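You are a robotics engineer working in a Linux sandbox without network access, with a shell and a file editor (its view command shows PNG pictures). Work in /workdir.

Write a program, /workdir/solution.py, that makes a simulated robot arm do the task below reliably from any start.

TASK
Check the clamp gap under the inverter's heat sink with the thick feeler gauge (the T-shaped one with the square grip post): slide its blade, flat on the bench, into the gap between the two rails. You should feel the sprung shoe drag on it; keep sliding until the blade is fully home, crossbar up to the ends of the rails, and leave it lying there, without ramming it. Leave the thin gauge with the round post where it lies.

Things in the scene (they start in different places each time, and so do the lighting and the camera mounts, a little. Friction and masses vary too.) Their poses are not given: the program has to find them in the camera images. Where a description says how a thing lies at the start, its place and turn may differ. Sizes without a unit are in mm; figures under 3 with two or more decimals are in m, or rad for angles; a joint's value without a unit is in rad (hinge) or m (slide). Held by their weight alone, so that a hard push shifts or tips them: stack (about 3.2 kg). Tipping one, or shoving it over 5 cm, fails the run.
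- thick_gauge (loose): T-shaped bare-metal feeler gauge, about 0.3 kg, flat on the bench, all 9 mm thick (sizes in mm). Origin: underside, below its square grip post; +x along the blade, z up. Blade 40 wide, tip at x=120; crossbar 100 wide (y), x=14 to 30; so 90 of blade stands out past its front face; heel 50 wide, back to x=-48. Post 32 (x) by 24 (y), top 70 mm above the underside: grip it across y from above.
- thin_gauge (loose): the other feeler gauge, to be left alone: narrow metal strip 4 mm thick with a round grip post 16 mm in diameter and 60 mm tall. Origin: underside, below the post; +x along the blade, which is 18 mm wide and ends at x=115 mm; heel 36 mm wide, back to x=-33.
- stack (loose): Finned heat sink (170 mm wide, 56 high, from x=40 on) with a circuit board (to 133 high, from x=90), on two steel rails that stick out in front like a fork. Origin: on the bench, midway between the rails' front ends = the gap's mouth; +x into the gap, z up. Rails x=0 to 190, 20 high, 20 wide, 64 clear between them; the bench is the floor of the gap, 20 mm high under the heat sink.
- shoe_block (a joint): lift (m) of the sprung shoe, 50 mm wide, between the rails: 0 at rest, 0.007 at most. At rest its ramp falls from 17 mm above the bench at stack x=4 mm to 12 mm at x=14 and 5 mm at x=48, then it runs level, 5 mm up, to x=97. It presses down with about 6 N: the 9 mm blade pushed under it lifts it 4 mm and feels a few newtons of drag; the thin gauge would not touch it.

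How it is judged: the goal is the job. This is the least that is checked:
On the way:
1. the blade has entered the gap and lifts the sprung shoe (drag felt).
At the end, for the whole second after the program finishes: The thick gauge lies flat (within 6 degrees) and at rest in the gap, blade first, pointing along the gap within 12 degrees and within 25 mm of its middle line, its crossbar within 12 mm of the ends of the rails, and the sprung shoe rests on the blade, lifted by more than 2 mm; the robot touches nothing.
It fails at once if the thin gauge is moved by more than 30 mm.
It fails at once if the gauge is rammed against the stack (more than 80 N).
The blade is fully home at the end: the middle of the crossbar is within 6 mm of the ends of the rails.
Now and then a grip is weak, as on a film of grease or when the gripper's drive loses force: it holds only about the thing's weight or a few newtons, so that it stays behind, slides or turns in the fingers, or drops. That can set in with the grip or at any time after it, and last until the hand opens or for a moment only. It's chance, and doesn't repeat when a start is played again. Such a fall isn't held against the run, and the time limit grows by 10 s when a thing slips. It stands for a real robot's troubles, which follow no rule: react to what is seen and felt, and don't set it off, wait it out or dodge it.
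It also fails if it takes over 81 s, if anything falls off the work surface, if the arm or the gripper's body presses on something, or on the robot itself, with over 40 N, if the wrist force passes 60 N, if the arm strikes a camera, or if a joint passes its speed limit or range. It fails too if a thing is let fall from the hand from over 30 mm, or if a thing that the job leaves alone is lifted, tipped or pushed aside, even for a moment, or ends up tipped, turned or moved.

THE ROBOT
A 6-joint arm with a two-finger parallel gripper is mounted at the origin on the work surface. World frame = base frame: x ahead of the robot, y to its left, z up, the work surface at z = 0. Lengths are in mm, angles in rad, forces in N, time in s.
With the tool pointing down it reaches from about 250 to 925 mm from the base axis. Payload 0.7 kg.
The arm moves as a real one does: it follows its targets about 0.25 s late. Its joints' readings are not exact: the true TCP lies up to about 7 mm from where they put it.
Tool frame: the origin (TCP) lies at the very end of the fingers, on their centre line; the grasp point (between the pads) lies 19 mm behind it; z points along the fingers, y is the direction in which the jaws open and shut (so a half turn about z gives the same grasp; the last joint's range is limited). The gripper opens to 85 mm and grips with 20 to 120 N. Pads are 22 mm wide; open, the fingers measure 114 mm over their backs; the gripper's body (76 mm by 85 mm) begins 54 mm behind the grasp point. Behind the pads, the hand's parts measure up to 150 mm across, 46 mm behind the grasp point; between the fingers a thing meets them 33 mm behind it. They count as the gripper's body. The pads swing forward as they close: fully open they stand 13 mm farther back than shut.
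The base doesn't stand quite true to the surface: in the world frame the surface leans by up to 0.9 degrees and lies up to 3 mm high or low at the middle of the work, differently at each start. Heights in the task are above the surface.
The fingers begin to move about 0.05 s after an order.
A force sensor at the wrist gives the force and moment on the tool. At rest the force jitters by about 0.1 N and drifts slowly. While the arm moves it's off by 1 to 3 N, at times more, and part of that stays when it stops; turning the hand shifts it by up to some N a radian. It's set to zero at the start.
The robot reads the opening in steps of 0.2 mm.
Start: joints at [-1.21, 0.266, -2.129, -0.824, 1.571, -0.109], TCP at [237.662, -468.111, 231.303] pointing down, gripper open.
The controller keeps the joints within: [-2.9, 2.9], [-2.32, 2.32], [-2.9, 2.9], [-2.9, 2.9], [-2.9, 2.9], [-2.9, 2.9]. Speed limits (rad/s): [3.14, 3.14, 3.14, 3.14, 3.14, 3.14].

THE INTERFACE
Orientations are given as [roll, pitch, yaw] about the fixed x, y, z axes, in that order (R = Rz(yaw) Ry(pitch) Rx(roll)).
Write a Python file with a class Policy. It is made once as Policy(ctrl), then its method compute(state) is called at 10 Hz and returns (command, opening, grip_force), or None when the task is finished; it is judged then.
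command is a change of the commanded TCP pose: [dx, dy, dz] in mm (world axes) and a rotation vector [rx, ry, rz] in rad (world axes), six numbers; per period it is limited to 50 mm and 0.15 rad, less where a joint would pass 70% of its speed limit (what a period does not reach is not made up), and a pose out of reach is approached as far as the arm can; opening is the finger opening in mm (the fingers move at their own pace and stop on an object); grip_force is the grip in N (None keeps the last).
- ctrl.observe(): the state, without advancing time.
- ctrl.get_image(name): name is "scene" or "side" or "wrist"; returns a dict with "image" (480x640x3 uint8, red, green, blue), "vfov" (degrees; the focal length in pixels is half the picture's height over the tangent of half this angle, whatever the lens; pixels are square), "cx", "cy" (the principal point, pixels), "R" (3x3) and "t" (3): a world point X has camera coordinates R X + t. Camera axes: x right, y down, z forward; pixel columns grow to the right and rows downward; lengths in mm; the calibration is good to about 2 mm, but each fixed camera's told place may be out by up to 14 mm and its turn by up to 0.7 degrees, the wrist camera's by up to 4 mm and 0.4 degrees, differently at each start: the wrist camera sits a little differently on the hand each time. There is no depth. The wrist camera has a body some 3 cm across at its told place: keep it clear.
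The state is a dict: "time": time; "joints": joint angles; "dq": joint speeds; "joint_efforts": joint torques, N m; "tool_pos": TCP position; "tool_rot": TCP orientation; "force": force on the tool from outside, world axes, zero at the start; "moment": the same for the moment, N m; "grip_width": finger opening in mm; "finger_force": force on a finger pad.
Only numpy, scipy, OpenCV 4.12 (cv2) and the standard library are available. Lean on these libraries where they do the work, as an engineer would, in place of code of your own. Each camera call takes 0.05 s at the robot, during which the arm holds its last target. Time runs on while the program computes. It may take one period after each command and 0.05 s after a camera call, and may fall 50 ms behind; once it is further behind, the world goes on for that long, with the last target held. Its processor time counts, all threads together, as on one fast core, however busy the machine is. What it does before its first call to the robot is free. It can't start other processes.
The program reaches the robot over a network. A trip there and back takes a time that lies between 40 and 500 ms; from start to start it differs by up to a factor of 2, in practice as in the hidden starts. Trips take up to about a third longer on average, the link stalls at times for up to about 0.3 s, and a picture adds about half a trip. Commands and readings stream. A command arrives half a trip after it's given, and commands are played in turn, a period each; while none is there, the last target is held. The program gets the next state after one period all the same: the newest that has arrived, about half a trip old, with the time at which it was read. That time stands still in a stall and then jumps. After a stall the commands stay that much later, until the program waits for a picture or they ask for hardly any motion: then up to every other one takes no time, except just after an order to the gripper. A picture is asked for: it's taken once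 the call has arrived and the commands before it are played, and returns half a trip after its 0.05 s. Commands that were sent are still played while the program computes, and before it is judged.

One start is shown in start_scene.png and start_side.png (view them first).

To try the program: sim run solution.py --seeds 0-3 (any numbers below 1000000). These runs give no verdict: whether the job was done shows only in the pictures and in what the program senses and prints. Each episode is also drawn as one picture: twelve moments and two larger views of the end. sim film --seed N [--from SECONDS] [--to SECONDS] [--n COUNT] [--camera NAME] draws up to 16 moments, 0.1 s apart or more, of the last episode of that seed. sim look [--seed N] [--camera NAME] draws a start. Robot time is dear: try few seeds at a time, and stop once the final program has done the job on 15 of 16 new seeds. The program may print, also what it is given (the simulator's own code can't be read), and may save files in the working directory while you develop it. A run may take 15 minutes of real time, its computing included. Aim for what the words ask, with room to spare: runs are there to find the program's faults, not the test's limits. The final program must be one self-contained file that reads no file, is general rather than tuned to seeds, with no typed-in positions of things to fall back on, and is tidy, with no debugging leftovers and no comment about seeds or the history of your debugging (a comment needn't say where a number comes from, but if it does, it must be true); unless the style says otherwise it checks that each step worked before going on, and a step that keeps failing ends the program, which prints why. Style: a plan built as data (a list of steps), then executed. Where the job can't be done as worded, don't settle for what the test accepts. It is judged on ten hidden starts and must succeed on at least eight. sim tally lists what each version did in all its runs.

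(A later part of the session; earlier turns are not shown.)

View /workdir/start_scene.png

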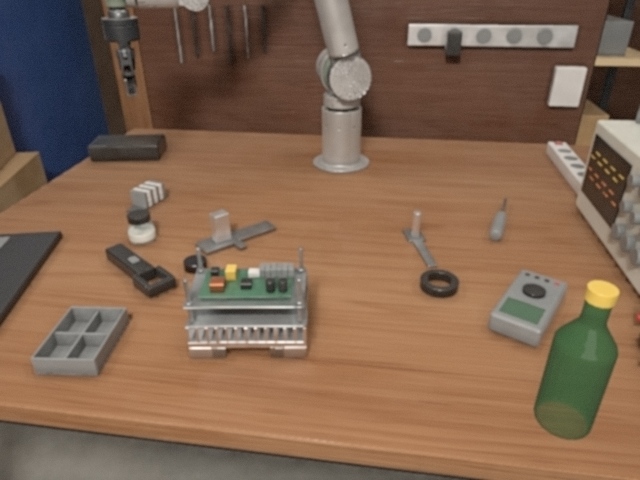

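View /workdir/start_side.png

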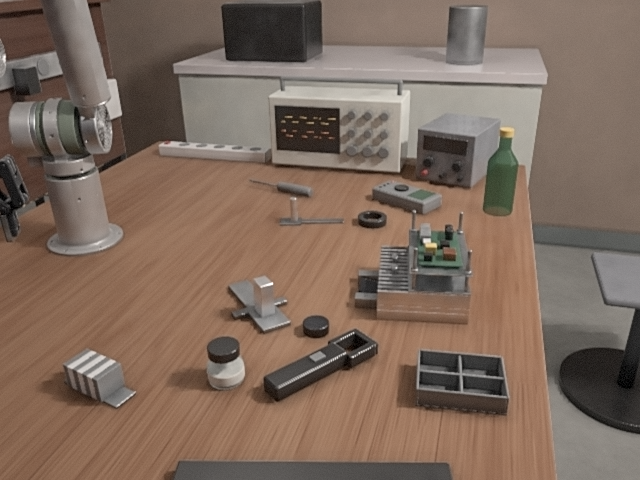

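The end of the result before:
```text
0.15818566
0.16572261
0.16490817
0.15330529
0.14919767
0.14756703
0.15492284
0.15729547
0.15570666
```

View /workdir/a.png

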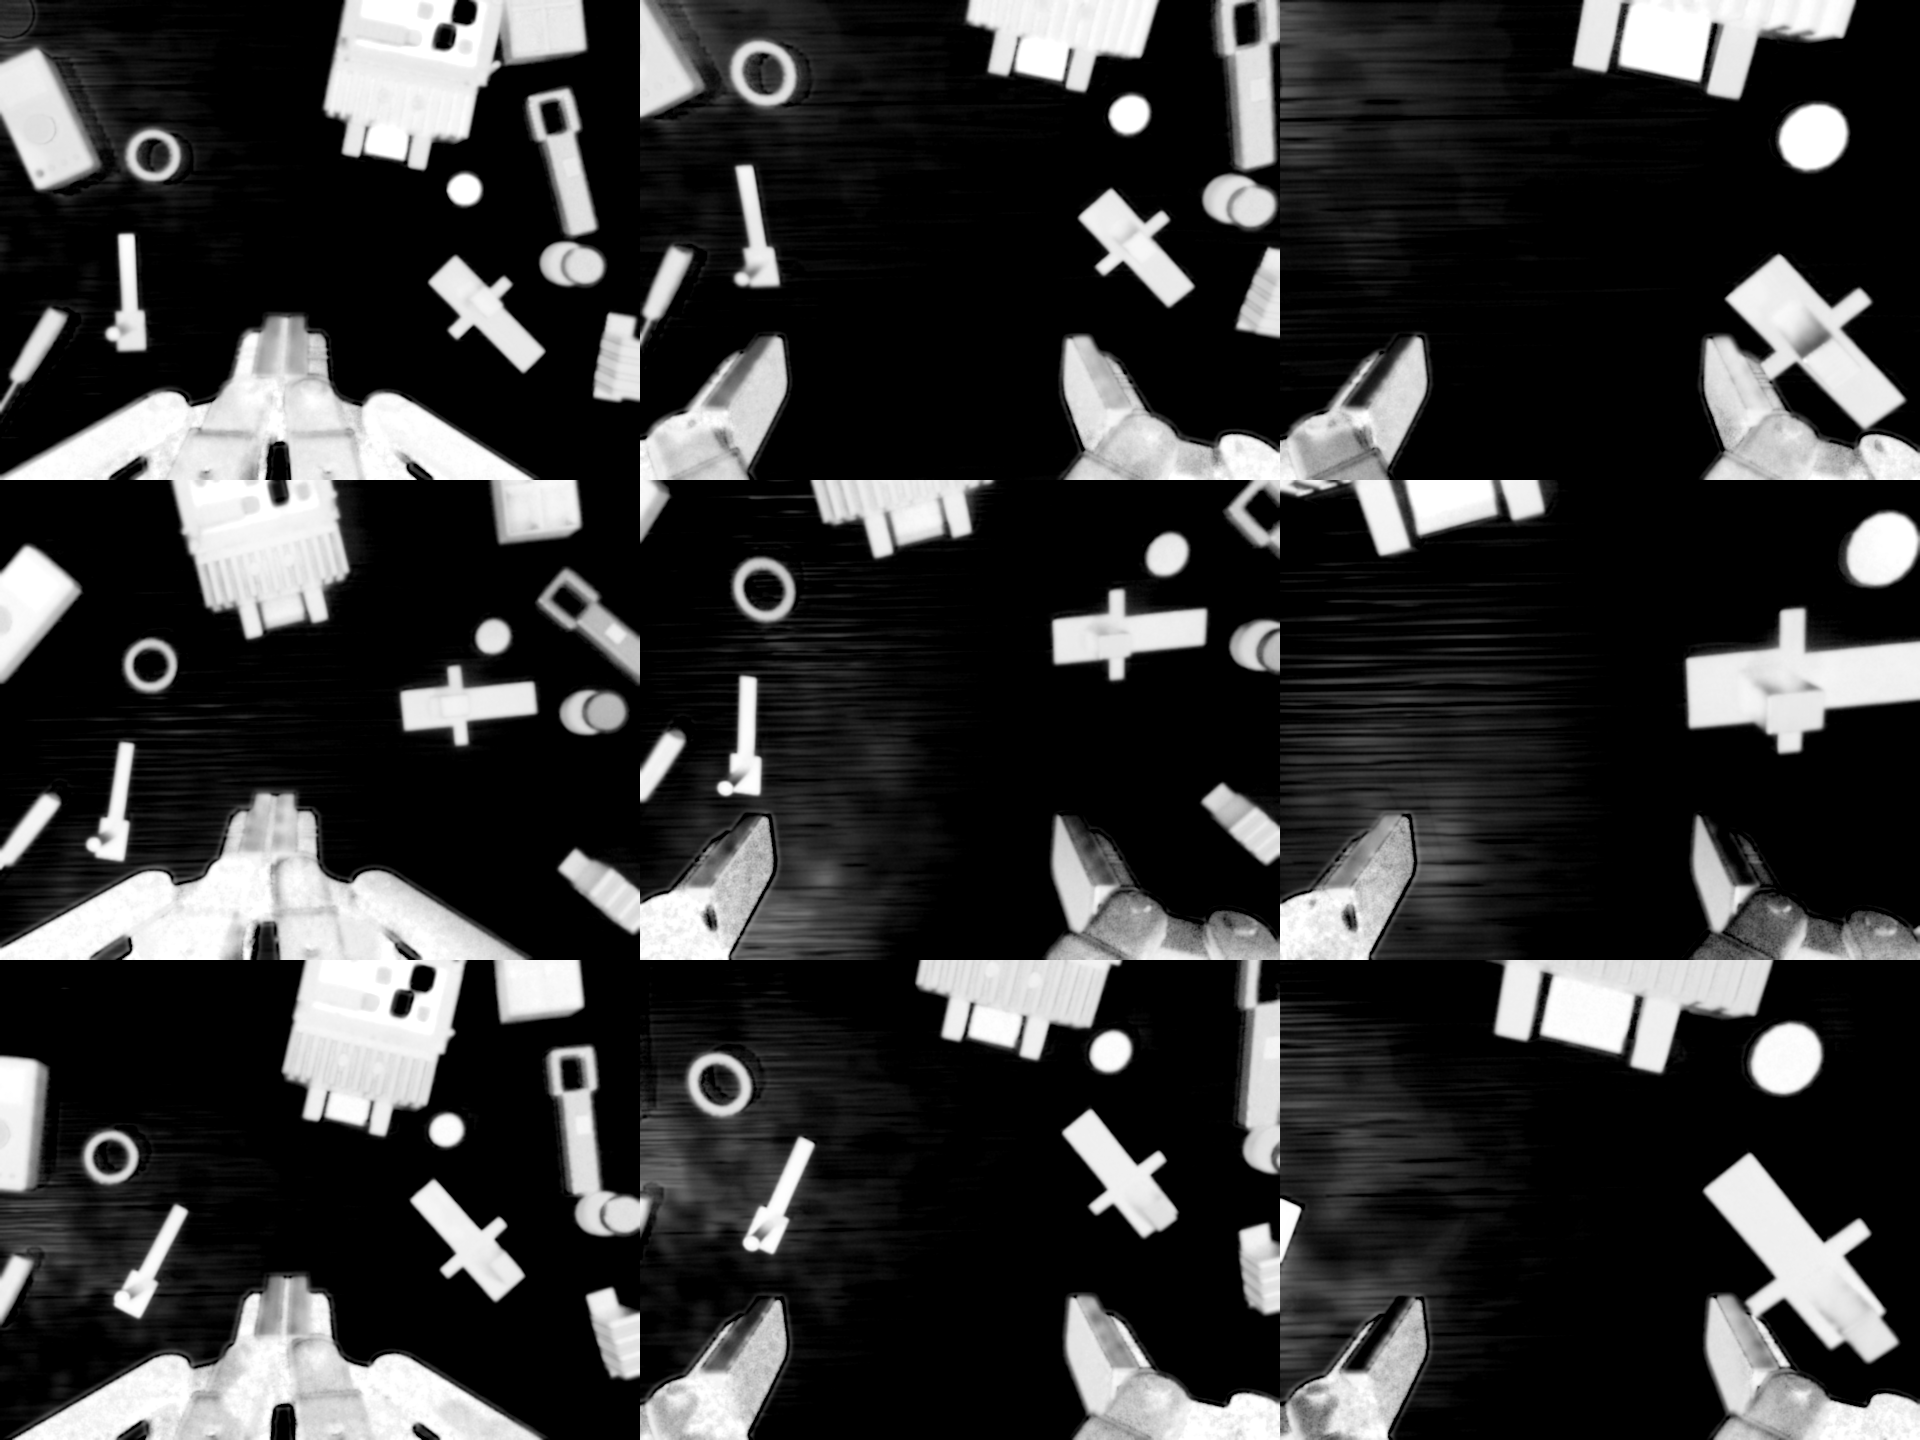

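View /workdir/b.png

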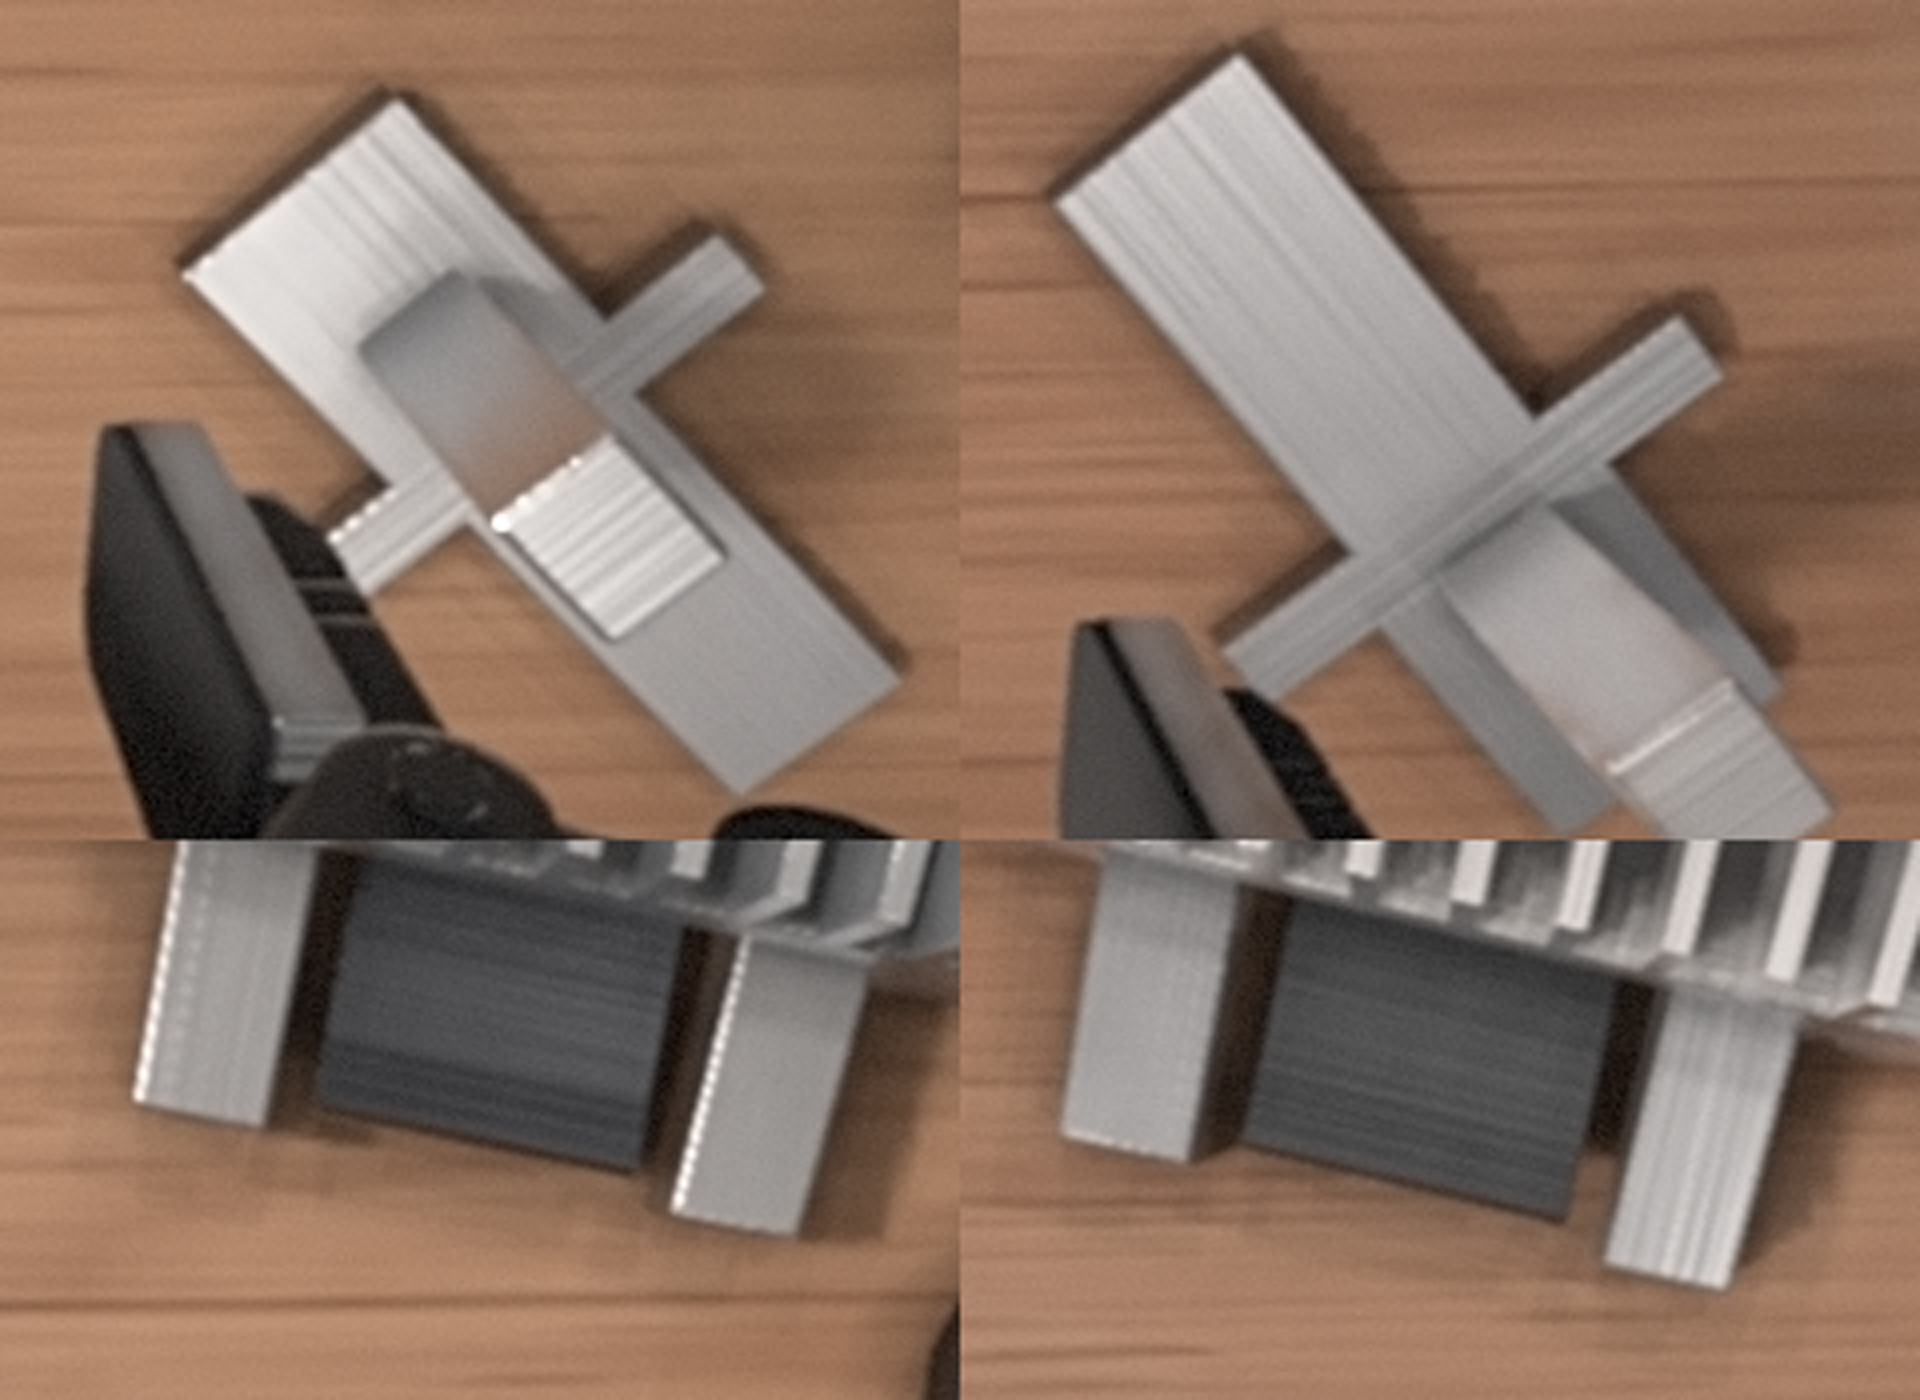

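```bash
cd /workdir; cat > solution.py <<'E'
"""Slide the thick feeler gauge into the clamp gap under the heat sink.

The wrist camera finds the gauge and the rails by the outlines of their top faces (grey metal on
wood). The gauge is carried low, set down in front of the gap, gripped afresh so that it lies flat,
and slid home under force control. PLAN, near the end of the file, lists the steps.

A pose is an array (x, y, z, yaw) in mm and rad; the tool always points straight down.
"""
from collections import Counter, deque, namedtuple

import cv2
import numpy as np
from scipy.ndimage import map_coordinates
from scipy.optimize import least_squares
from scipy.spatial.transform import Rotation

cv2.setNumThreads(1)

# ---------------------------------------------------------------------------------- the things
# name; height of the top face that is looked for; that face's rectangles (x0, x1, y0, y1); its
# outline as polylines with the metal on their left; boxes (x0, x1, y0, y1, z0, z1) of the parts at
# or below that face, and of the parts that stand above it.
Model = namedtuple("Model", "name top faces outline low_boxes tall_boxes")

GAUGE = Model(
    "thick gauge", 9,
    [(30, 120, -20, 20), (14, 30, -50, 50), (-48, 14, -25, 25)],
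    [[(120, -20), (120, 20), (30, 20), (30, 50), (14, 50), (14, 25), (-48, 25), (-48, -25),
      (14, -25), (14, -50), (30, -50), (30, -20), (120, -20)]],
    [(30, 120, -20, 20, 0, 9), (14, 30, -50, 50, 0, 9), (-48, 14, -25, 25, 0, 9)],
    [(-16, 16, -12, 12, 9, 70)])
STACK = Model(
    "stack", 20,
    [(0, 40, 32, 52), (0, 40, -52, -32), (4, 40, -25, 25), (40, 70, -85, 85)],
    [[(36, 52), (0, 52), (0, 32), (36, 32)], [(36, -32), (0, -32), (0, -52), (36, -52)]],
    [(0, 40, 32, 52, 0, 20), (0, 40, -52, -32, 0, 20), (4, 40, -25, 25, 5, 20)],
    [(40, 190, -85, 85, 0, 56), (90, 190, -85, 85, 56, 133)])
POST_WIDTH = 24
BLADE_TIP = 120             # gauge x of the blade's tip
CROSSBAR_FRONT = 30         # gauge x of the face that meets the rails
GAUGE_MIDDLE = 36           # gauge x about which it sweeps the smallest circle
SHOE_FIRST_TOUCH = 28       # stack x at which the ramp comes down to the blade's thickness
SHOE_LEVEL = 48             # stack x from which the shoe runs level

# ----------------------------------------------------------------------------------- the robot
PERIOD = 0.1
WRIST_RANGE = 2.8           # rad, kept inside the last joint's limit
SHOULDER_OFFSET = 57.5      # sideways offset of the tool from the first joint's direction
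CAMERA_AHEAD = 80           # tool x of the wrist camera
SURVEY_VIEWS = [(630, 0, 500, 0), (560, -120, 500, 0), (560, 120, 500, 0), (700, 0, 480, 0)]
SIGHT_HEIGHT = 160          # TCP above the bench for a close look; clears the circuit board
CLEAR_HEIGHT = 90           # TCP above the bench that clears the post
GRIP_HEIGHT = 29            # TCP above the bench when gripping the post
OPEN, APPROACH_OPENING, SHUT = 85, 58, 0
FIRM_GRIP, LIGHT_GRIP = 70, 20
LOW_LIFT, HIGH_LIFT = 20, 80
CLEARANCE = 15              # wanted between the carried gauge and everything else
STANDOFF = 15               # blade tip to the gap's mouth where the gauge is set down
PAUSE_GAP = 8               # crossbar to rails where the slide pauses for a look
HOME_GAP = 2.5              # crossbar to rails that counts as home
PRESS = 2.0                 # N, onto the bench while sliding
MAX_TRIES = 4


class StepFailed(Exception):
    pass


def require(condition, reason):
    if not condition:
        raise StepFailed(reason)


# ------------------------------------------------------------------------------------ geometry
def wrap(angle):
    return (angle + np.pi) % (2 * np.pi) - np.pi


def place(pose, points):
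    """World coordinates of points (..., 3) given in the frame of pose."""
    return np.asarray(points, float) @ Rotation.from_euler("z", pose[3]).as_matrix().T + pose[:3]


def compose(pose, offset):
    return np.append(place(pose, offset[:3]), pose[3] + offset[3])


def relative(frame, pose):
    """The pose as seen from frame."""
    xyz = Rotation.from_euler("z", -frame[3]).apply(pose[:3] - frame[:3])
    return np.append(xyz, wrap(pose[3] - frame[3]))


def box_corners(pose, boxes):
    return [place(pose, [(x, y, z) for x in b[:2] for y in b[2:4] for z in b[4:]]) for b in boxes]


def solid(model, pose):
    return box_corners(pose, model.low_boxes + model.tall_boxes)


def outline_samples(model, spacing, inset):
    """Points along the top face's outline, inset from its corners, and their outward normals."""
    points, normals = [], []
    for line in model.outline:
        for a, b in zip(np.array(line[:-1], float), np.array(line[1:], float)):
            length = np.linalg.norm(b - a)
            along = (b - a) / length
            for s in np.linspace(inset, length - inset, int(length / spacing) + 2):
                points.append((*(a + s * along), model.top))
                normals.append((along[1], -along[0], 0))
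    return np.array(points), np.array(normals)


def fill_hulls(mask, point_sets):
    for points in point_sets:
        cv2.fillConvexPoly(mask, cv2.convexHull(np.round(points).astype(np.int32)), 1)
    return mask


def centre_yaw(pose):
    """The tool yaw that puts the last joint at the middle of its range at this place."""
    return np.arctan2(pose[1], pose[0]) - SHOULDER_OFFSET / np.hypot(pose[0], pose[1])


def nearest_reachable(pose):
    """The pose with its yaw unwound, and clipped, to what the last joint can reach."""
    centre = centre_yaw(pose)
    return np.append(pose[:3], centre + np.clip(wrap(pose[3] - centre), -WRIST_RANGE, WRIST_RANGE))


# -------------------------------------------------------------------------------------- vision
class Grid:
    """Square cells on a level plane, indexed [y, x]."""

    def __init__(self, points, cell):
        self.cell = cell
        self.origin = points[:, :2].min(axis=0)
        self.shape = tuple((np.ptp(points[:, :2], axis=0) / cell).astype(int)[::-1] + 1)

    def index(self, points):
        return (points[..., :2] - self.origin) / self.cell

    def points(self, z):
        rows, cols = np.indices(self.shape)
        return np.dstack([cols * self.cell + self.origin[0], rows * self.cell + self.origin[1],
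                          np.full(self.shape, z)])


class Shot:
    """A wrist picture, reduced to how much each pixel differs from the bench's colour."""

    def __init__(self, picture, tool, opening):
        image = cv2.GaussianBlur(picture["image"].astype(np.float32), (0, 0), 0.7)
        red, blue = image[..., 0], image[..., 2]
        self.size = np.array(red.shape[::-1])
        self.R, self.t = np.array(picture["R"]), np.array(picture["t"])
        self.focal = red.shape[0] / 2 / np.tan(np.radians(picture["vfov"]) / 2)
        self.centre = np.array([picture["cx"], picture["cy"]])
        wood = np.percentile((blue / (red + 1))[::4, ::4], 25)
        # Zero on wood in light or shade; linear in the pixel values, so blur does not move edges.
        self.sheen = (blue - wood * red) / (1 - wood)
        self.grey = np.clip(self.sheen / (red + 5), 0, 1)
        inner = opening / 2 - 4
        self.hand = box_corners(tool, [
            box for side in (-1, 1)
            for box in [(-15, 15, side * inner, side * (inner + 22), -3, 50),
                        (-22, 22, side * (inner - 8), side * 75, 42, 80)]])

    def project(self, points):
        camera = points @ self.R.T + self.t
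        return self.focal * camera[..., :2] / np.maximum(camera[..., 2:], 1) + self.centre

    def grid(self, z, cell):
        """A grid over the part of the plane at height z that is in the picture."""
        pixels = np.array([(0, 0), (1, 0), (1, 1), (0, 1)]) * self.size
        rays = np.c_[(pixels - self.centre) / self.focal, np.ones(4)] @ self.R
        eye = -self.R.T @ self.t
        return Grid(eye + rays * (z - eye[2]) / rays[:, 2:], cell)

    def covered(self, hulls):
        """Mask of the pixels on or next to the hand and the given convex bodies."""
        mask = fill_hulls(np.zeros(self.grey.shape, np.uint8),
                          [self.project(hull) for hull in self.hand + list(hulls)])
        return cv2.dilate(mask, np.ones((7, 7), np.uint8))

    def top_view(self, grid, z, hulls=()):
        """The plane at height z from above: +1 where grey, -1 where wood, 0 where not seen."""
        signed = np.clip((self.grey - 0.45) * 5, -1, 1) * (1 - self.covered(hulls))
        pixels = self.project(grid.points(z)).astype(np.float32)
        return cv2.remap(signed.astype(np.float32), pixels, None, cv2.INTER_LINEAR)

    def search(self, model, bench, hulls=(), cell=3.0):
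        """The pose whose top face best matches grey with wood all round, anywhere in the picture."""
        half = int(135 / cell)
        y, x = (np.indices((2 * half + 1,) * 2) - half) * cell
        face = np.any([(x >= f[0]) & (x <= f[1]) & (y >= f[2]) & (y <= f[3])
                       for f in model.faces], axis=0)
        rim = ~face & (cv2.distanceTransform(np.uint8(~face), cv2.DIST_L2, 3) * cell < 16)
        rim &= ~np.any([(x >= b[0]) & (b[3] > b[2]) & (b[1] > x.max()) for b in model.tall_boxes],
                       axis=0)
        template = np.float32(face / face.sum() - rim / rim.sum()) / 2
        grid = self.grid(bench + model.top, cell)
        view = np.pad(self.top_view(grid, bench + model.top, hulls), half)
        best = (-np.inf, None)
        for degrees in range(0, 360, 6):
            turn = cv2.getRotationMatrix2D((half, half), -degrees, 1)
            turned = cv2.warpAffine(template, turn, template.shape)
            _, score, _, at = cv2.minMaxLoc(cv2.matchTemplate(view, turned, cv2.TM_CCORR))
            if score > best[0]:
                best = (score, np.array([*(grid.origin + np.array(at) * cell), bench,
                                         np.radians(degrees)]))
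        return best[1]

    def edges(self, model, pose, hulls, reach):
        """Look for the metal's edge within reach (mm) of each visible outline sample.

        Returns the samples, the pixels found, the outline's normals in the picture, and whether
        each is a true step from metal to wood.
        """
        points, normals = outline_samples(model, 2.5, 2.5)
        pixels = self.project(place(pose, points))
        tangent = self.project(place(pose, points + np.cross(normals, (0, 0, 1)))) - pixels
        across = self.project(place(pose, points + normals)) - pixels
        normal = tangent[:, ::-1] * (1, -1) / np.linalg.norm(tangent, axis=1, keepdims=True)
        scale = np.sum(normal * across, axis=1)
        normal *= np.sign(scale)[:, None]
        covered = self.covered(box_corners(pose, model.tall_boxes) + list(hulls))
        visible = np.all((pixels > 6) & (pixels < self.size - 7), axis=1)
        visible[visible] = covered[tuple(np.round(pixels[visible]).astype(int).T[::-1])] == 0
        points, pixels, normal = points[visible], pixels[visible], normal[visible]
        require(len(points) >= 24, f"too little of the {model.name} is in view")

        def profile(image, at):
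            return map_coordinates(image, [at[..., 1], at[..., 0]], order=1, mode="nearest")

        span = max(reach * np.abs(scale).mean(), 2.5)
        offsets = np.arange(-span, span, 0.25)
        line = pixels[:, None] + offsets[:, None] * normal[:, None]
        step = normal[:, None]
        fall = profile(self.sheen, line - step) - profile(self.sheen, line + step)
        contrast = profile(self.grey, line - 2.5 * step) - profile(self.grey, line + 2.5 * step)
        best = np.arange(len(points)), np.argmax(fall * (contrast > 0.2), axis=1)
        return points, line[best], normal, contrast[best] > 0.2

    def fit(self, model, guess, hulls=(), slack=(20, 20, 8, 0.3)):
        """Refine a pose on the outline's edges; slack is how far the guess may be out."""
        pose = np.array(guess, float)
        for reach in (9, 5, 2.5, 1.5):
            points, pixels, normal, found = self.edges(model, pose, hulls, reach)

            def misses(p):
                return np.sum((self.project(place(p, points)) - pixels) * normal, axis=1)

            pose = least_squares(lambda p: np.append(misses(p)[found], (p - guess) / slack), pose,
                                 loss="soft_l1", x_scale=(1, 1, 1, 0.01), max_nfev=15).x
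        share = np.mean(found & (np.abs(misses(pose)) < 2))
        require(share > 0.7, f"only {share:.0%} of the {model.name}'s outline fits the picture")
        return pose

    def find(self, model, bench, hulls=()):
        return self.fit(model, self.search(model, bench, hulls), hulls)


class BenchMap:
    """Distance to the nearest thing on the bench other than the thick gauge."""

    def __init__(self, shot, gauge, stack):
        self.grid = shot.grid(gauge[2], 3.0)
        own = [shot.project(hull) for hull in solid(GAUGE, gauge)]
        own = cv2.dilate(fill_hulls(np.zeros(shot.grey.shape, np.uint8), own), np.ones((7, 7)))
        pixels = shot.project(self.grid.points(gauge[2])).astype(np.float32)
        taken = self.grid_things = cv2.remap(
            np.uint8(((shot.grey > 0.55) | (shot.covered([]) > 0)) & (own == 0)), pixels, None,
            cv2.INTER_NEAREST, borderValue=1)
        taken = cv2.morphologyEx(taken, cv2.MORPH_OPEN, np.ones((2, 2), np.uint8))
        fill_hulls(taken, [self.grid.index(hull) for hull in solid(STACK, stack)])
        self.distance = cv2.distanceTransform(1 - taken, cv2.DIST_L2, 5) * self.grid.cell

    def clearance(self, middles, yaws):
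        """Room round the gauge for arrays of middle points (complex, x + iy) and yaws."""
        rim = outline_samples(GAUGE, 25, 0)[0]
        rim = rim[:, 0] - GAUGE_MIDDLE + 1j * rim[:, 1]
        at = middles[..., None] + np.exp(1j * yaws)[..., None] * rim
        index = self.grid.index(np.stack([at.real, at.imag], axis=-1))
        return map_coordinates(self.distance, [index[..., 1], index[..., 0]], order=0).min(axis=-1)

    def route(self, start, goal):
        """Shift, turn, shift: the gauge's poses on the best route, and whether it is clear."""
        a, b = (complex(*place(pose, (GAUGE_MIDDLE, 0, 0))[:2]) for pose in (start, goal))
        spread = np.arange(-160, 161, 20)
        spots = np.append((a + b) / 2 + spread[:, None] + 1j * spread, [a, b])[:, None]
        u = np.linspace(0, 1, 16)
        middles = np.hstack([a + (spots - a) * u, spots + 0 * u, spots + (b - spots) * u])
        yaws = start[3] + (goal[3] - start[3]) * np.concatenate([0 * u, u, 0 * u + 1])
        room = self.clearance(middles, yaws)
        # Next to either end the gauge can have no more room than it has there.
        wanted = np.minimum(CLEARANCE, np.minimum(room[0, 0] + np.abs(middles - a) / 5,
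                                                  room[0, -1] + np.abs(middles - b) / 5) - 3)
        wanted[:, len(u):2 * len(u)] = CLEARANCE
        lack = np.maximum(wanted - room, 0).max(axis=1)
        cost = (np.abs(spots - a) + np.abs(spots - b))[:, 0] + 100 * lack \
            - 4 * np.minimum(room[:, len(u):2 * len(u)].min(axis=1), 2.5 * CLEARANCE)
        best = np.argmin(cost)
        spot = spots[best, 0]
        turn = np.linspace(start[3], goal[3], 9)
        poses = [compose(np.array([spot.real, spot.imag, 0, yaw]), (-GAUGE_MIDDLE, 0, 0, 0))
                 for yaw in turn]
        return poses + [goal], lack[best] == 0


# -------------------------------------------------------------------------------------- motion
class Arm:
    """Motions, as generators of one command per period."""

    def __init__(self, ctrl):
        self.ctrl = ctrl
        self.state = ctrl.observe()
        self.target = np.append(self.state["tool_pos"], self.state["tool_rot"][2])
        self.opening, self.grip = OPEN, FIRM_GRIP
        self.forces = deque([np.zeros(3)], maxlen=3)

    def update(self, state):
        self.state = state
        self.forces.append(np.array(state["force"]))

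    @property
    def pose(self):
        yaw = self.target[3] + wrap(self.state["tool_rot"][2] - self.target[3])
        return np.append(self.state["tool_pos"], yaw)

    @property
    def force(self):
        return np.mean(self.forces, axis=0)

    @property
    def width(self):
        return self.state["grip_width"]

    def shoot(self):
        return Shot(self.ctrl.get_image("wrist"), self.pose, self.width)

    def step(self, change=(0, 0, 0, 0)):
        self.target = self.target + change
        return np.array([*change[:3], 0, 0, change[3]], float), self.opening, self.grip

    def travel(self, poses, speed=400, turn_rate=1.4, watch=None):
        """Command a smoothed path through the poses, calling watch every period."""
        path = np.vstack([self.target, poses])
        legs = np.diff(path, axis=0)
        periods = np.maximum(np.linalg.norm(legs[:, :3], axis=1) / speed,
                             np.abs(legs[:, 3]) / turn_rate) / PERIOD
        knots = np.append(0, np.cumsum(periods + 1e-6))
        ticks = np.linspace(0, knots[-1], int(np.ceil(knots[-1])) + 1)
        changes = [np.convolve(np.diff(np.interp(ticks, knots, axis)), np.ones(3) / 3)
                   for axis in path.T]
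        for change in np.transpose(changes):
            if watch:
                watch()
            yield self.step(change)

    def settle(self, within=1.5, watch=None):
        for _ in range(30):
            error = self.pose - self.target
            if np.linalg.norm(error[:3]) < within and np.abs(self.state["dq"]).max() < 0.02:
                return
            if watch:
                watch()
            yield self.step()
        raise StepFailed(f"the arm stays {np.linalg.norm(error[:3]):.0f} mm from its target")

    def move(self, poses, speed=400, turn_rate=1.4, watch=None, within=2.5):
        yield from self.travel(poses, speed, turn_rate, watch)
        yield from self.settle(within, watch)

    def hold(self, periods):
        for _ in range(periods):
            yield self.step()

    def fingers(self, opening):
        """Order an opening and wait until the fingers have moved and stopped."""
        self.opening = opening
        widths = [self.width]
        for _ in range(30):
            yield self.step()
            widths.append(self.width)
            moved = abs(widths[-1] - widths[0]) > 2
            if abs(self.width - opening) < 8 or (moved and np.ptp(widths[-4:]) < 0.5):
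                return

    def force_limit(self, limit):
        """A watch that fails once the force has changed by more than limit."""
        base = self.force

        def watch():
            change = np.linalg.norm(self.state["force"] - base)
            require(change < limit, f"unexpected force of {change:.0f} N")
        return watch


# ----------------------------------------------------------------------------------- the steps
class Job:
    """The steps of the plan, and what has been learnt about the scene."""

    def __init__(self, arm):
        self.arm = arm
        self.gauge = self.stack = self.map = None
        self.bench = 0.0            # height of the bench under the gauge, as the camera sees it
        self.in_hand = None         # the gauge's pose in the tool frame while it is held
        self.free_force = None      # force reading with the empty hand round the post
        self.grip_width = None
        self.drags = []             # (stack x of the blade's tip, force against the slide)

    def say(self, text):
        print(f"{self.arm.state['time']:5.1f} s  {text}")

    def offset(self):
        """The gauge's pose relative to home: -x is the gap between crossbar and rails."""
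        return relative(self.stack, self.gauge) + (CROSSBAR_FRONT, 0, 0, 0)

    def home(self, gap):
        return compose(self.stack, (-CROSSBAR_FRONT - gap, 0, 0, 0))

    def grip_pose(self):
        """Tool pose at the post, with the camera over the blade if the wrist can turn that far."""
        pose = compose(self.gauge, (0, 0, GRIP_HEIGHT, 0))
        if abs(wrap(pose[3] - centre_yaw(pose))) > WRIST_RANGE:
            pose[3] += np.pi
        return nearest_reachable(pose)

    def tool_for(self, gauge):
        """Tool pose that brings the held gauge to the given pose."""
        return compose(gauge, relative(self.in_hand, np.zeros(4)))

    def check_grip(self):
        require(abs(self.arm.width - self.grip_width) < 2.5, "the post has slipped in the fingers")

    def held_watch(self, limit):
        check_force = self.arm.force_limit(limit)
        return lambda: (self.check_grip(), check_force())

    def look_in_hand(self):
        """Measure the held gauge; returns how far it is from where the hand should have it."""
        shot = self.arm.shoot()
        expected = compose(self.arm.pose, self.in_hand)
        self.gauge = shot.fit(GAUGE, expected, solid(STACK, self.stack))
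        self.in_hand = relative(self.arm.pose, self.gauge)
        return relative(expected, self.gauge)

    def look_from_above(self, centre, yaw):
        """Take a picture with the camera above a point of the bench."""
        arm = self.arm
        arm.opening = OPEN
        view = compose(np.array([*centre[:2], self.bench, yaw]), (-CAMERA_AHEAD, 0, SIGHT_HEIGHT, 0))
        view[3] = centre_yaw(view) + np.clip(yaw - centre_yaw(view), -WRIST_RANGE, WRIST_RANGE)
        yield from arm.move([view], watch=arm.force_limit(20))
        return arm.shoot()

    def survey(self):
        """Find the stack, the gauge and the clutter from high above."""
        for view in SURVEY_VIEWS:
            yield from self.arm.move([view])
            shot = self.arm.shoot()
            try:
                self.stack = shot.find(STACK, 0)
                self.gauge = shot.find(GAUGE, 0, solid(STACK, self.stack))
            except StepFailed as failure:
                self.say(f"trying another view: {failure}")
                continue
            self.bench = self.gauge[2]
            self.map = BenchMap(shot, self.gauge, self.stack)
            return
        raise StepFailed("no view shows both the stack and the thick gauge")

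    def sight_gauge(self):
        """Measure the gauge from close by."""
        tool = self.grip_pose()
        middle = place(self.gauge, (GAUGE_MIDDLE, 0, 0))
        shot = yield from self.look_from_above(compose(np.append(middle, tool[3]), (62, 0, 0, 0)),
                                               tool[3])
        self.gauge = shot.find(GAUGE, self.bench, solid(STACK, self.stack))
        self.bench = self.gauge[2]

    def sight_gap(self):
        """Measure the gauge and the rails in one picture."""
        shot = yield from self.look_from_above(place(self.stack, (8, 0, 0)), wrap(self.stack[3]))
        self.gauge = shot.find(GAUGE, self.bench, solid(STACK, self.stack))
        self.bench = self.gauge[2]
        if -self.offset()[0] > 30:
            self.stack[2] = self.bench
            self.stack = shot.fit(STACK, self.stack, solid(GAUGE, self.gauge))
        x, y, _, yaw = self.offset()
        self.say(f"crossbar {-x:.1f} mm from the rails, {y:+.1f} mm off the middle line, "
                 f"turned {np.degrees(yaw):+.1f} degrees")

    def grip(self):
        arm = self.arm
        tool = self.grip_pose()
        arm.opening, arm.grip = APPROACH_OPENING, FIRM_GRIP
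        watch = arm.force_limit(12)
        yield from arm.travel([tool + (0, 0, CLEAR_HEIGHT + 15 - GRIP_HEIGHT, 0)], watch=watch)
        yield from arm.move([tool], speed=110, watch=watch)
        self.free_force = arm.force
        self.in_hand = relative(arm.pose, self.gauge)
        yield from arm.fingers(SHUT)
        self.grip_width = arm.width
        require(abs(arm.width - POST_WIDTH) < 3, f"the fingers stopped at {arm.width:.1f} mm")

    def lift(self):
        arm = self.arm
        yield from arm.move([arm.target + (0, 0, LOW_LIFT, 0)], speed=60, watch=self.held_watch(20))
        slip = self.look_in_hand()
        require(slip[2] > -5, f"the gauge stayed {-slip[2]:.0f} mm behind")

    def carry(self):
        """Take the gauge to the front of the gap, turned as nearly along it as the wrist allows."""
        arm = self.arm
        goal = self.home(BLADE_TIP - CROSSBAR_FRONT + STANDOFF)
        start = compose(arm.target, self.in_hand)
        goal[3] = nearest_reachable(self.tool_for(goal))[3] + self.in_hand[3]
        route, clear = self.map.route(start, goal)
        low = arm.target[2]
        height = low if clear else low + HIGH_LIFT - LOW_LIFT
        path = np.array([self.tool_for(pose) for pose in [start] + route])
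        path[:, 2] = height
        path = np.vstack([path, (*path[-1, :2], low, path[-1, 3])])
        if not clear:
            self.say("no clear way along the bench: carrying the gauge over the clutter")
        yield from arm.move(path, speed=160, turn_rate=1.3, watch=self.held_watch(15))
        slip = self.look_in_hand()
        require(np.linalg.norm(slip[:3]) < 5, "the gauge has moved in the fingers")

    def set_down(self):
        """Lower the gauge, lightly held so that it can settle flat, until it bears on the bench."""
        arm = self.arm
        arm.grip = LIGHT_GRIP
        yield from arm.hold(2)
        base = arm.force[2]
        floor = self.bench + GRIP_HEIGHT - 15
        while arm.state["force"][2] - base < 5:
            require(arm.target[2] > floor, "the gauge does not meet the bench")
            room = arm.target[2] - arm.pose[2] + 4
            yield arm.step((0, 0, -np.clip(room, 0, 0.8), 0))
        yield arm.step((0, 0, arm.pose[2] - arm.target[2], 0))

    def let_go(self):
        arm = self.arm
        if self.in_hand is not None:
            self.gauge = np.append(compose(arm.pose, self.in_hand)[:2],
                                   (self.bench, arm.pose[3] + self.in_hand[3]))
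            self.in_hand = None
        yield from arm.fingers(APPROACH_OPENING)
        require(arm.width > POST_WIDTH + 15, "the fingers do not open")
        rise = max(self.bench + CLEAR_HEIGHT + 15 - arm.target[2], 0)
        yield from arm.travel([arm.target + (0, 0, rise, 0)], speed=200)

    def lined_up(self):
        """Whether the gauge can be slid in from where it lies."""
        x, y, _, yaw = self.offset()
        tip = y + BLADE_TIP * np.sin(yaw)
        return -150 < x < HOME_GAP * 2 and abs(y) < 14 and abs(tip) < 14 and abs(yaw) < 0.25

    def check_lined_up(self):
        require(self.lined_up(), "the gauge is not yet lined up with the gap")
        yield from ()

    def push(self, goal, speed, lead, stop):
        """Slide the held gauge along the bench towards a pose, pressing it down lightly.

        The command never runs more than lead ahead of the arm. Ends on arrival (returns False) or
        when the force against the slide passes stop (returns True).
        """
        arm = self.arm
        tool = self.tool_for(goal)
        ahead = place(np.array([0, 0, 0, self.stack[3]]), (1, 0, 0))
        for _ in range(200):
            self.check_grip()
            force = arm.state["force"] - self.free_force
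            self.gauge = compose(arm.pose, self.in_hand)
            self.drags.append((self.offset()[0] + BLADE_TIP - CROSSBAR_FRONT, -force @ ahead))
            if -force @ ahead > stop:
                yield arm.step(np.append((arm.pose - arm.target)[:2], (0, 0)))
                return True
            require(np.linalg.norm(force) < 30, "the gauge is jammed")
            left = np.append((tool - arm.target)[:2], (0, wrap(tool[3] - arm.target[3])))
            distance = max(np.linalg.norm(left[:2]), abs(left[3]) * BLADE_TIP)
            behind = np.linalg.norm((arm.target - arm.pose)[:2])
            if distance < 0.01 and behind < lead and np.abs(arm.state["dq"]).max() < 0.008:
                return False
            change = left * min(1, np.clip(lead - behind, 0, speed * PERIOD) / max(distance, 0.01))
            change[2] = np.clip(0.012 * (force[2] - PRESS), -0.1, 0.15)
            yield arm.step(change)
        raise StepFailed("the slide does not get on")

    def slide(self):
        """Square the blade up with the gap and slide it in, to just short of home."""
        self.look_in_hand()
        gap = -self.offset()[0]
        for stop_at in (gap - 5, PAUSE_GAP):
            if stop_at >= PAUSE_GAP:
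                blocked = yield from self.push(self.home(stop_at), 25, 20, 18)
                require(not blocked, "the blade is blocked before it is home")
        slip = self.look_in_hand()
        require(np.linalg.norm(slip[:2]) < 5, "the post has slid in the fingers")

    def seat(self):
        """Creep on until the crossbar is felt to meet the rails."""
        drag = np.median([force for _, force in self.drags[-12:]] or [6])
        touched = yield from self.push(self.home(-2), 4, 2.5, drag + 5)
        self.say("crossbar felt to meet the rails" if touched else "end of the stroke reached")

    def check_home(self):
        x, y, _, yaw = self.offset()
        require(abs(x) < HOME_GAP * 2 and x > -HOME_GAP and abs(y) < 10 and abs(yaw) < 0.1,
                "the gauge is not home")
        tip, force = np.transpose(self.drags)
        before, under = force[(tip > 0) & (tip < SHOE_FIRST_TOUCH)], force[tip > SHOE_LEVEL]
        if before.size and under.size:
            self.say(f"drag {np.median(before):.1f} N before the shoe, {np.median(under):.1f} N under it")
        yield from ()

    def recover(self):
        """After a failed step: put down whatever is held, and get the hand clear."""
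        arm = self.arm
        if self.in_hand is not None and arm.width > POST_WIDTH - 4 \
                and arm.pose[2] > self.bench + GRIP_HEIGHT + 6:
            yield from self.set_down()
        yield from self.let_go()


# ------------------------------------------------------------------------------------ the plan
# name; what to do; the step to go back to if it fails; when it can be left out.
Step = namedtuple("Step", "name action retry_from skip_if", defaults=[None])

PLAN = [
    Step("survey", Job.survey, "survey"),
    Step("sight the gauge", Job.sight_gauge, "survey"),
    Step("grip to carry", Job.grip, "sight the gauge", Job.lined_up),
    Step("lift", Job.lift, "sight the gauge", Job.lined_up),
    Step("carry", Job.carry, "sight the gauge", Job.lined_up),
    Step("set down", Job.set_down, "sight the gauge"),
    Step("let go", Job.let_go, "sight the gauge"),
    Step("sight the gap", Job.sight_gap, "sight the gauge"),
    Step("check the line", Job.check_lined_up, "grip to carry"),
    Step("grip to slide", Job.grip, "sight the gap"),
    Step("slide", Job.slide, "sight the gap"),
    Step("seat", Job.seat, "sight the gap"),
    Step("leave", Job.let_go, "sight the gap"),
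    Step("sight the result", Job.sight_gap, "sight the gauge"),
    Step("check home", Job.check_home, "check the line"),
]


def execute(plan, job):
    names = [step.name for step in plan]
    failures = Counter()
    index = 0
    while index < len(plan):
        step = plan[index]
        index += 1
        job.say(step.name)
        try:
            yield from step.action(job)
        except StepFailed as failure:
            failures[step.name] += 1
            job.say(f"'{step.name}' failed: {failure}")
            try:
                yield from job.recover()
            except StepFailed as second:
                job.say(f"giving up: could not get clear: {second}")
                return
            if failures[step.name] >= MAX_TRIES:
                job.say(f"giving up: '{step.name}' failed {MAX_TRIES} times")
                return
            index = names.index(step.retry_from)
    job.say("done")


class Policy:
    def __init__(self, ctrl):
        self.arm = Arm(ctrl)
        self.job = Job(self.arm)
        self.commands = execute(PLAN, self.job)

    def compute(self, state):
        self.arm.update(state)
        return next(self.commands, None)
E
cat > vt.py <<'E'
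import pickle,glob,time,cv2,numpy as np
from solution import *
np.set_printoptions(precision=2,suppress=True)
rows=[]
for f in sorted(glob.glob('d/p1*')):
    P,_=pickle.load(open(f,'rb')); r=[]
    for n,im,st in P[1:]:
        t=time.process_time()
        s=Shot(im,np.append(st['tool_pos'],st['tool_rot'][2]),st['grip_width']); I=im['image'][...,::-1].copy()
        I[s.covered([])>0]//=2
        res={}
        for m in (STACK,GAUGE):
            g=s.search(m,0)
            try:
                p=s.fit(m,g); res[m.name]=p
                pts,px,nn,found=s.edges(m,p,[],1.5); e=np.sum((s.project(place(p,pts))-px)*nn,1)
                print(m.name,g,p,np.degrees(p[3]).round(2),found.mean(),e.mean(),e.std())
            except StepFailed as e: print(e,g); p=g
            for q in s.project(place(p,outline_samples(m,4,0)[0])): cv2.circle(I,tuple(np.round(q).astype(int)),1,(0,0,255),-1)
        print('t',time.process_time()-t)
        r.append(I)
    rows.append(np.hstack(r))
cv2.imwrite('a.png',np.vstack(rows))
E
OMP_NUM_THREADS=1 python3 vt.py
```

View /workdir/a.png

```text
stack [ 637.38 -100.42    0.      6.07] [ 637.96 -101.05   -5.69    6.09] 348.82 1.0 -0.40476190476190266 0.3107804162430147
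thick gauge [ 473.39 -209.03    0.      3.87] [ 469.98 -212.11   -8.83    3.92] 224.85 1.0 0.08075221238938003 0.20053878891111632
t 0.278044048
stack [632.01 -99.2    0.     6.18] [638.32 -99.86  -6.82   6.09] 348.83 1.0 -0.14609911035810746 0.27148564672876196
only 29% of the thick gauge's outline fits the picture [ 681.02 -162.81    0.      1.78]
t 0.188503372
stack [652.39  16.57   0.     0.21] [654.36  18.09  -7.11   0.24] 13.88 1.0 -0.005952380952381426 0.2345721487528332
thick gauge [ 557.41 -173.04    0.      4.82] [ 556.91 -174.59   -4.78    4.81] 275.88 1.0 0.06279069767441862 0.25542782698286476
t 0.2811067519999999
only 4% of the stack's outline fits the picture [ 515.03 -174.2     0.      6.18]
thick gauge [ 558.04 -171.82    0.      4.82] [ 557.05 -174.45   -5.69    4.82] 275.91 1.0 0.07514450867052222 0.3238864550496745
t 0.233003689
stack [631.39 -52.41   0.     6.07] [631.57 -52.32  -3.31   6.06] 347.12 1.0 -0.002976190476191788 0.236209046648975
thick gauge [ 464.4  -230.02    0.      0.73] [ 464.08 -231.73   -4.86    0.73] 41.71 1.0 0.029069767441860163 0.18370621077331648
t 0.3159628179999998
stack [629.03 -51.18   0.     6.07] [632.14 -52.54  -1.91   6.06] 347.2 1.0 0.24861117783983405 0.31218805291921214
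thick gauge [ 465.04 -231.8     0.      0.73] [ 464.01 -232.55   -5.37    0.73] 41.68 1.0 0.08015267175572707 0.2031882695298617
t 0.13270756800000005
```

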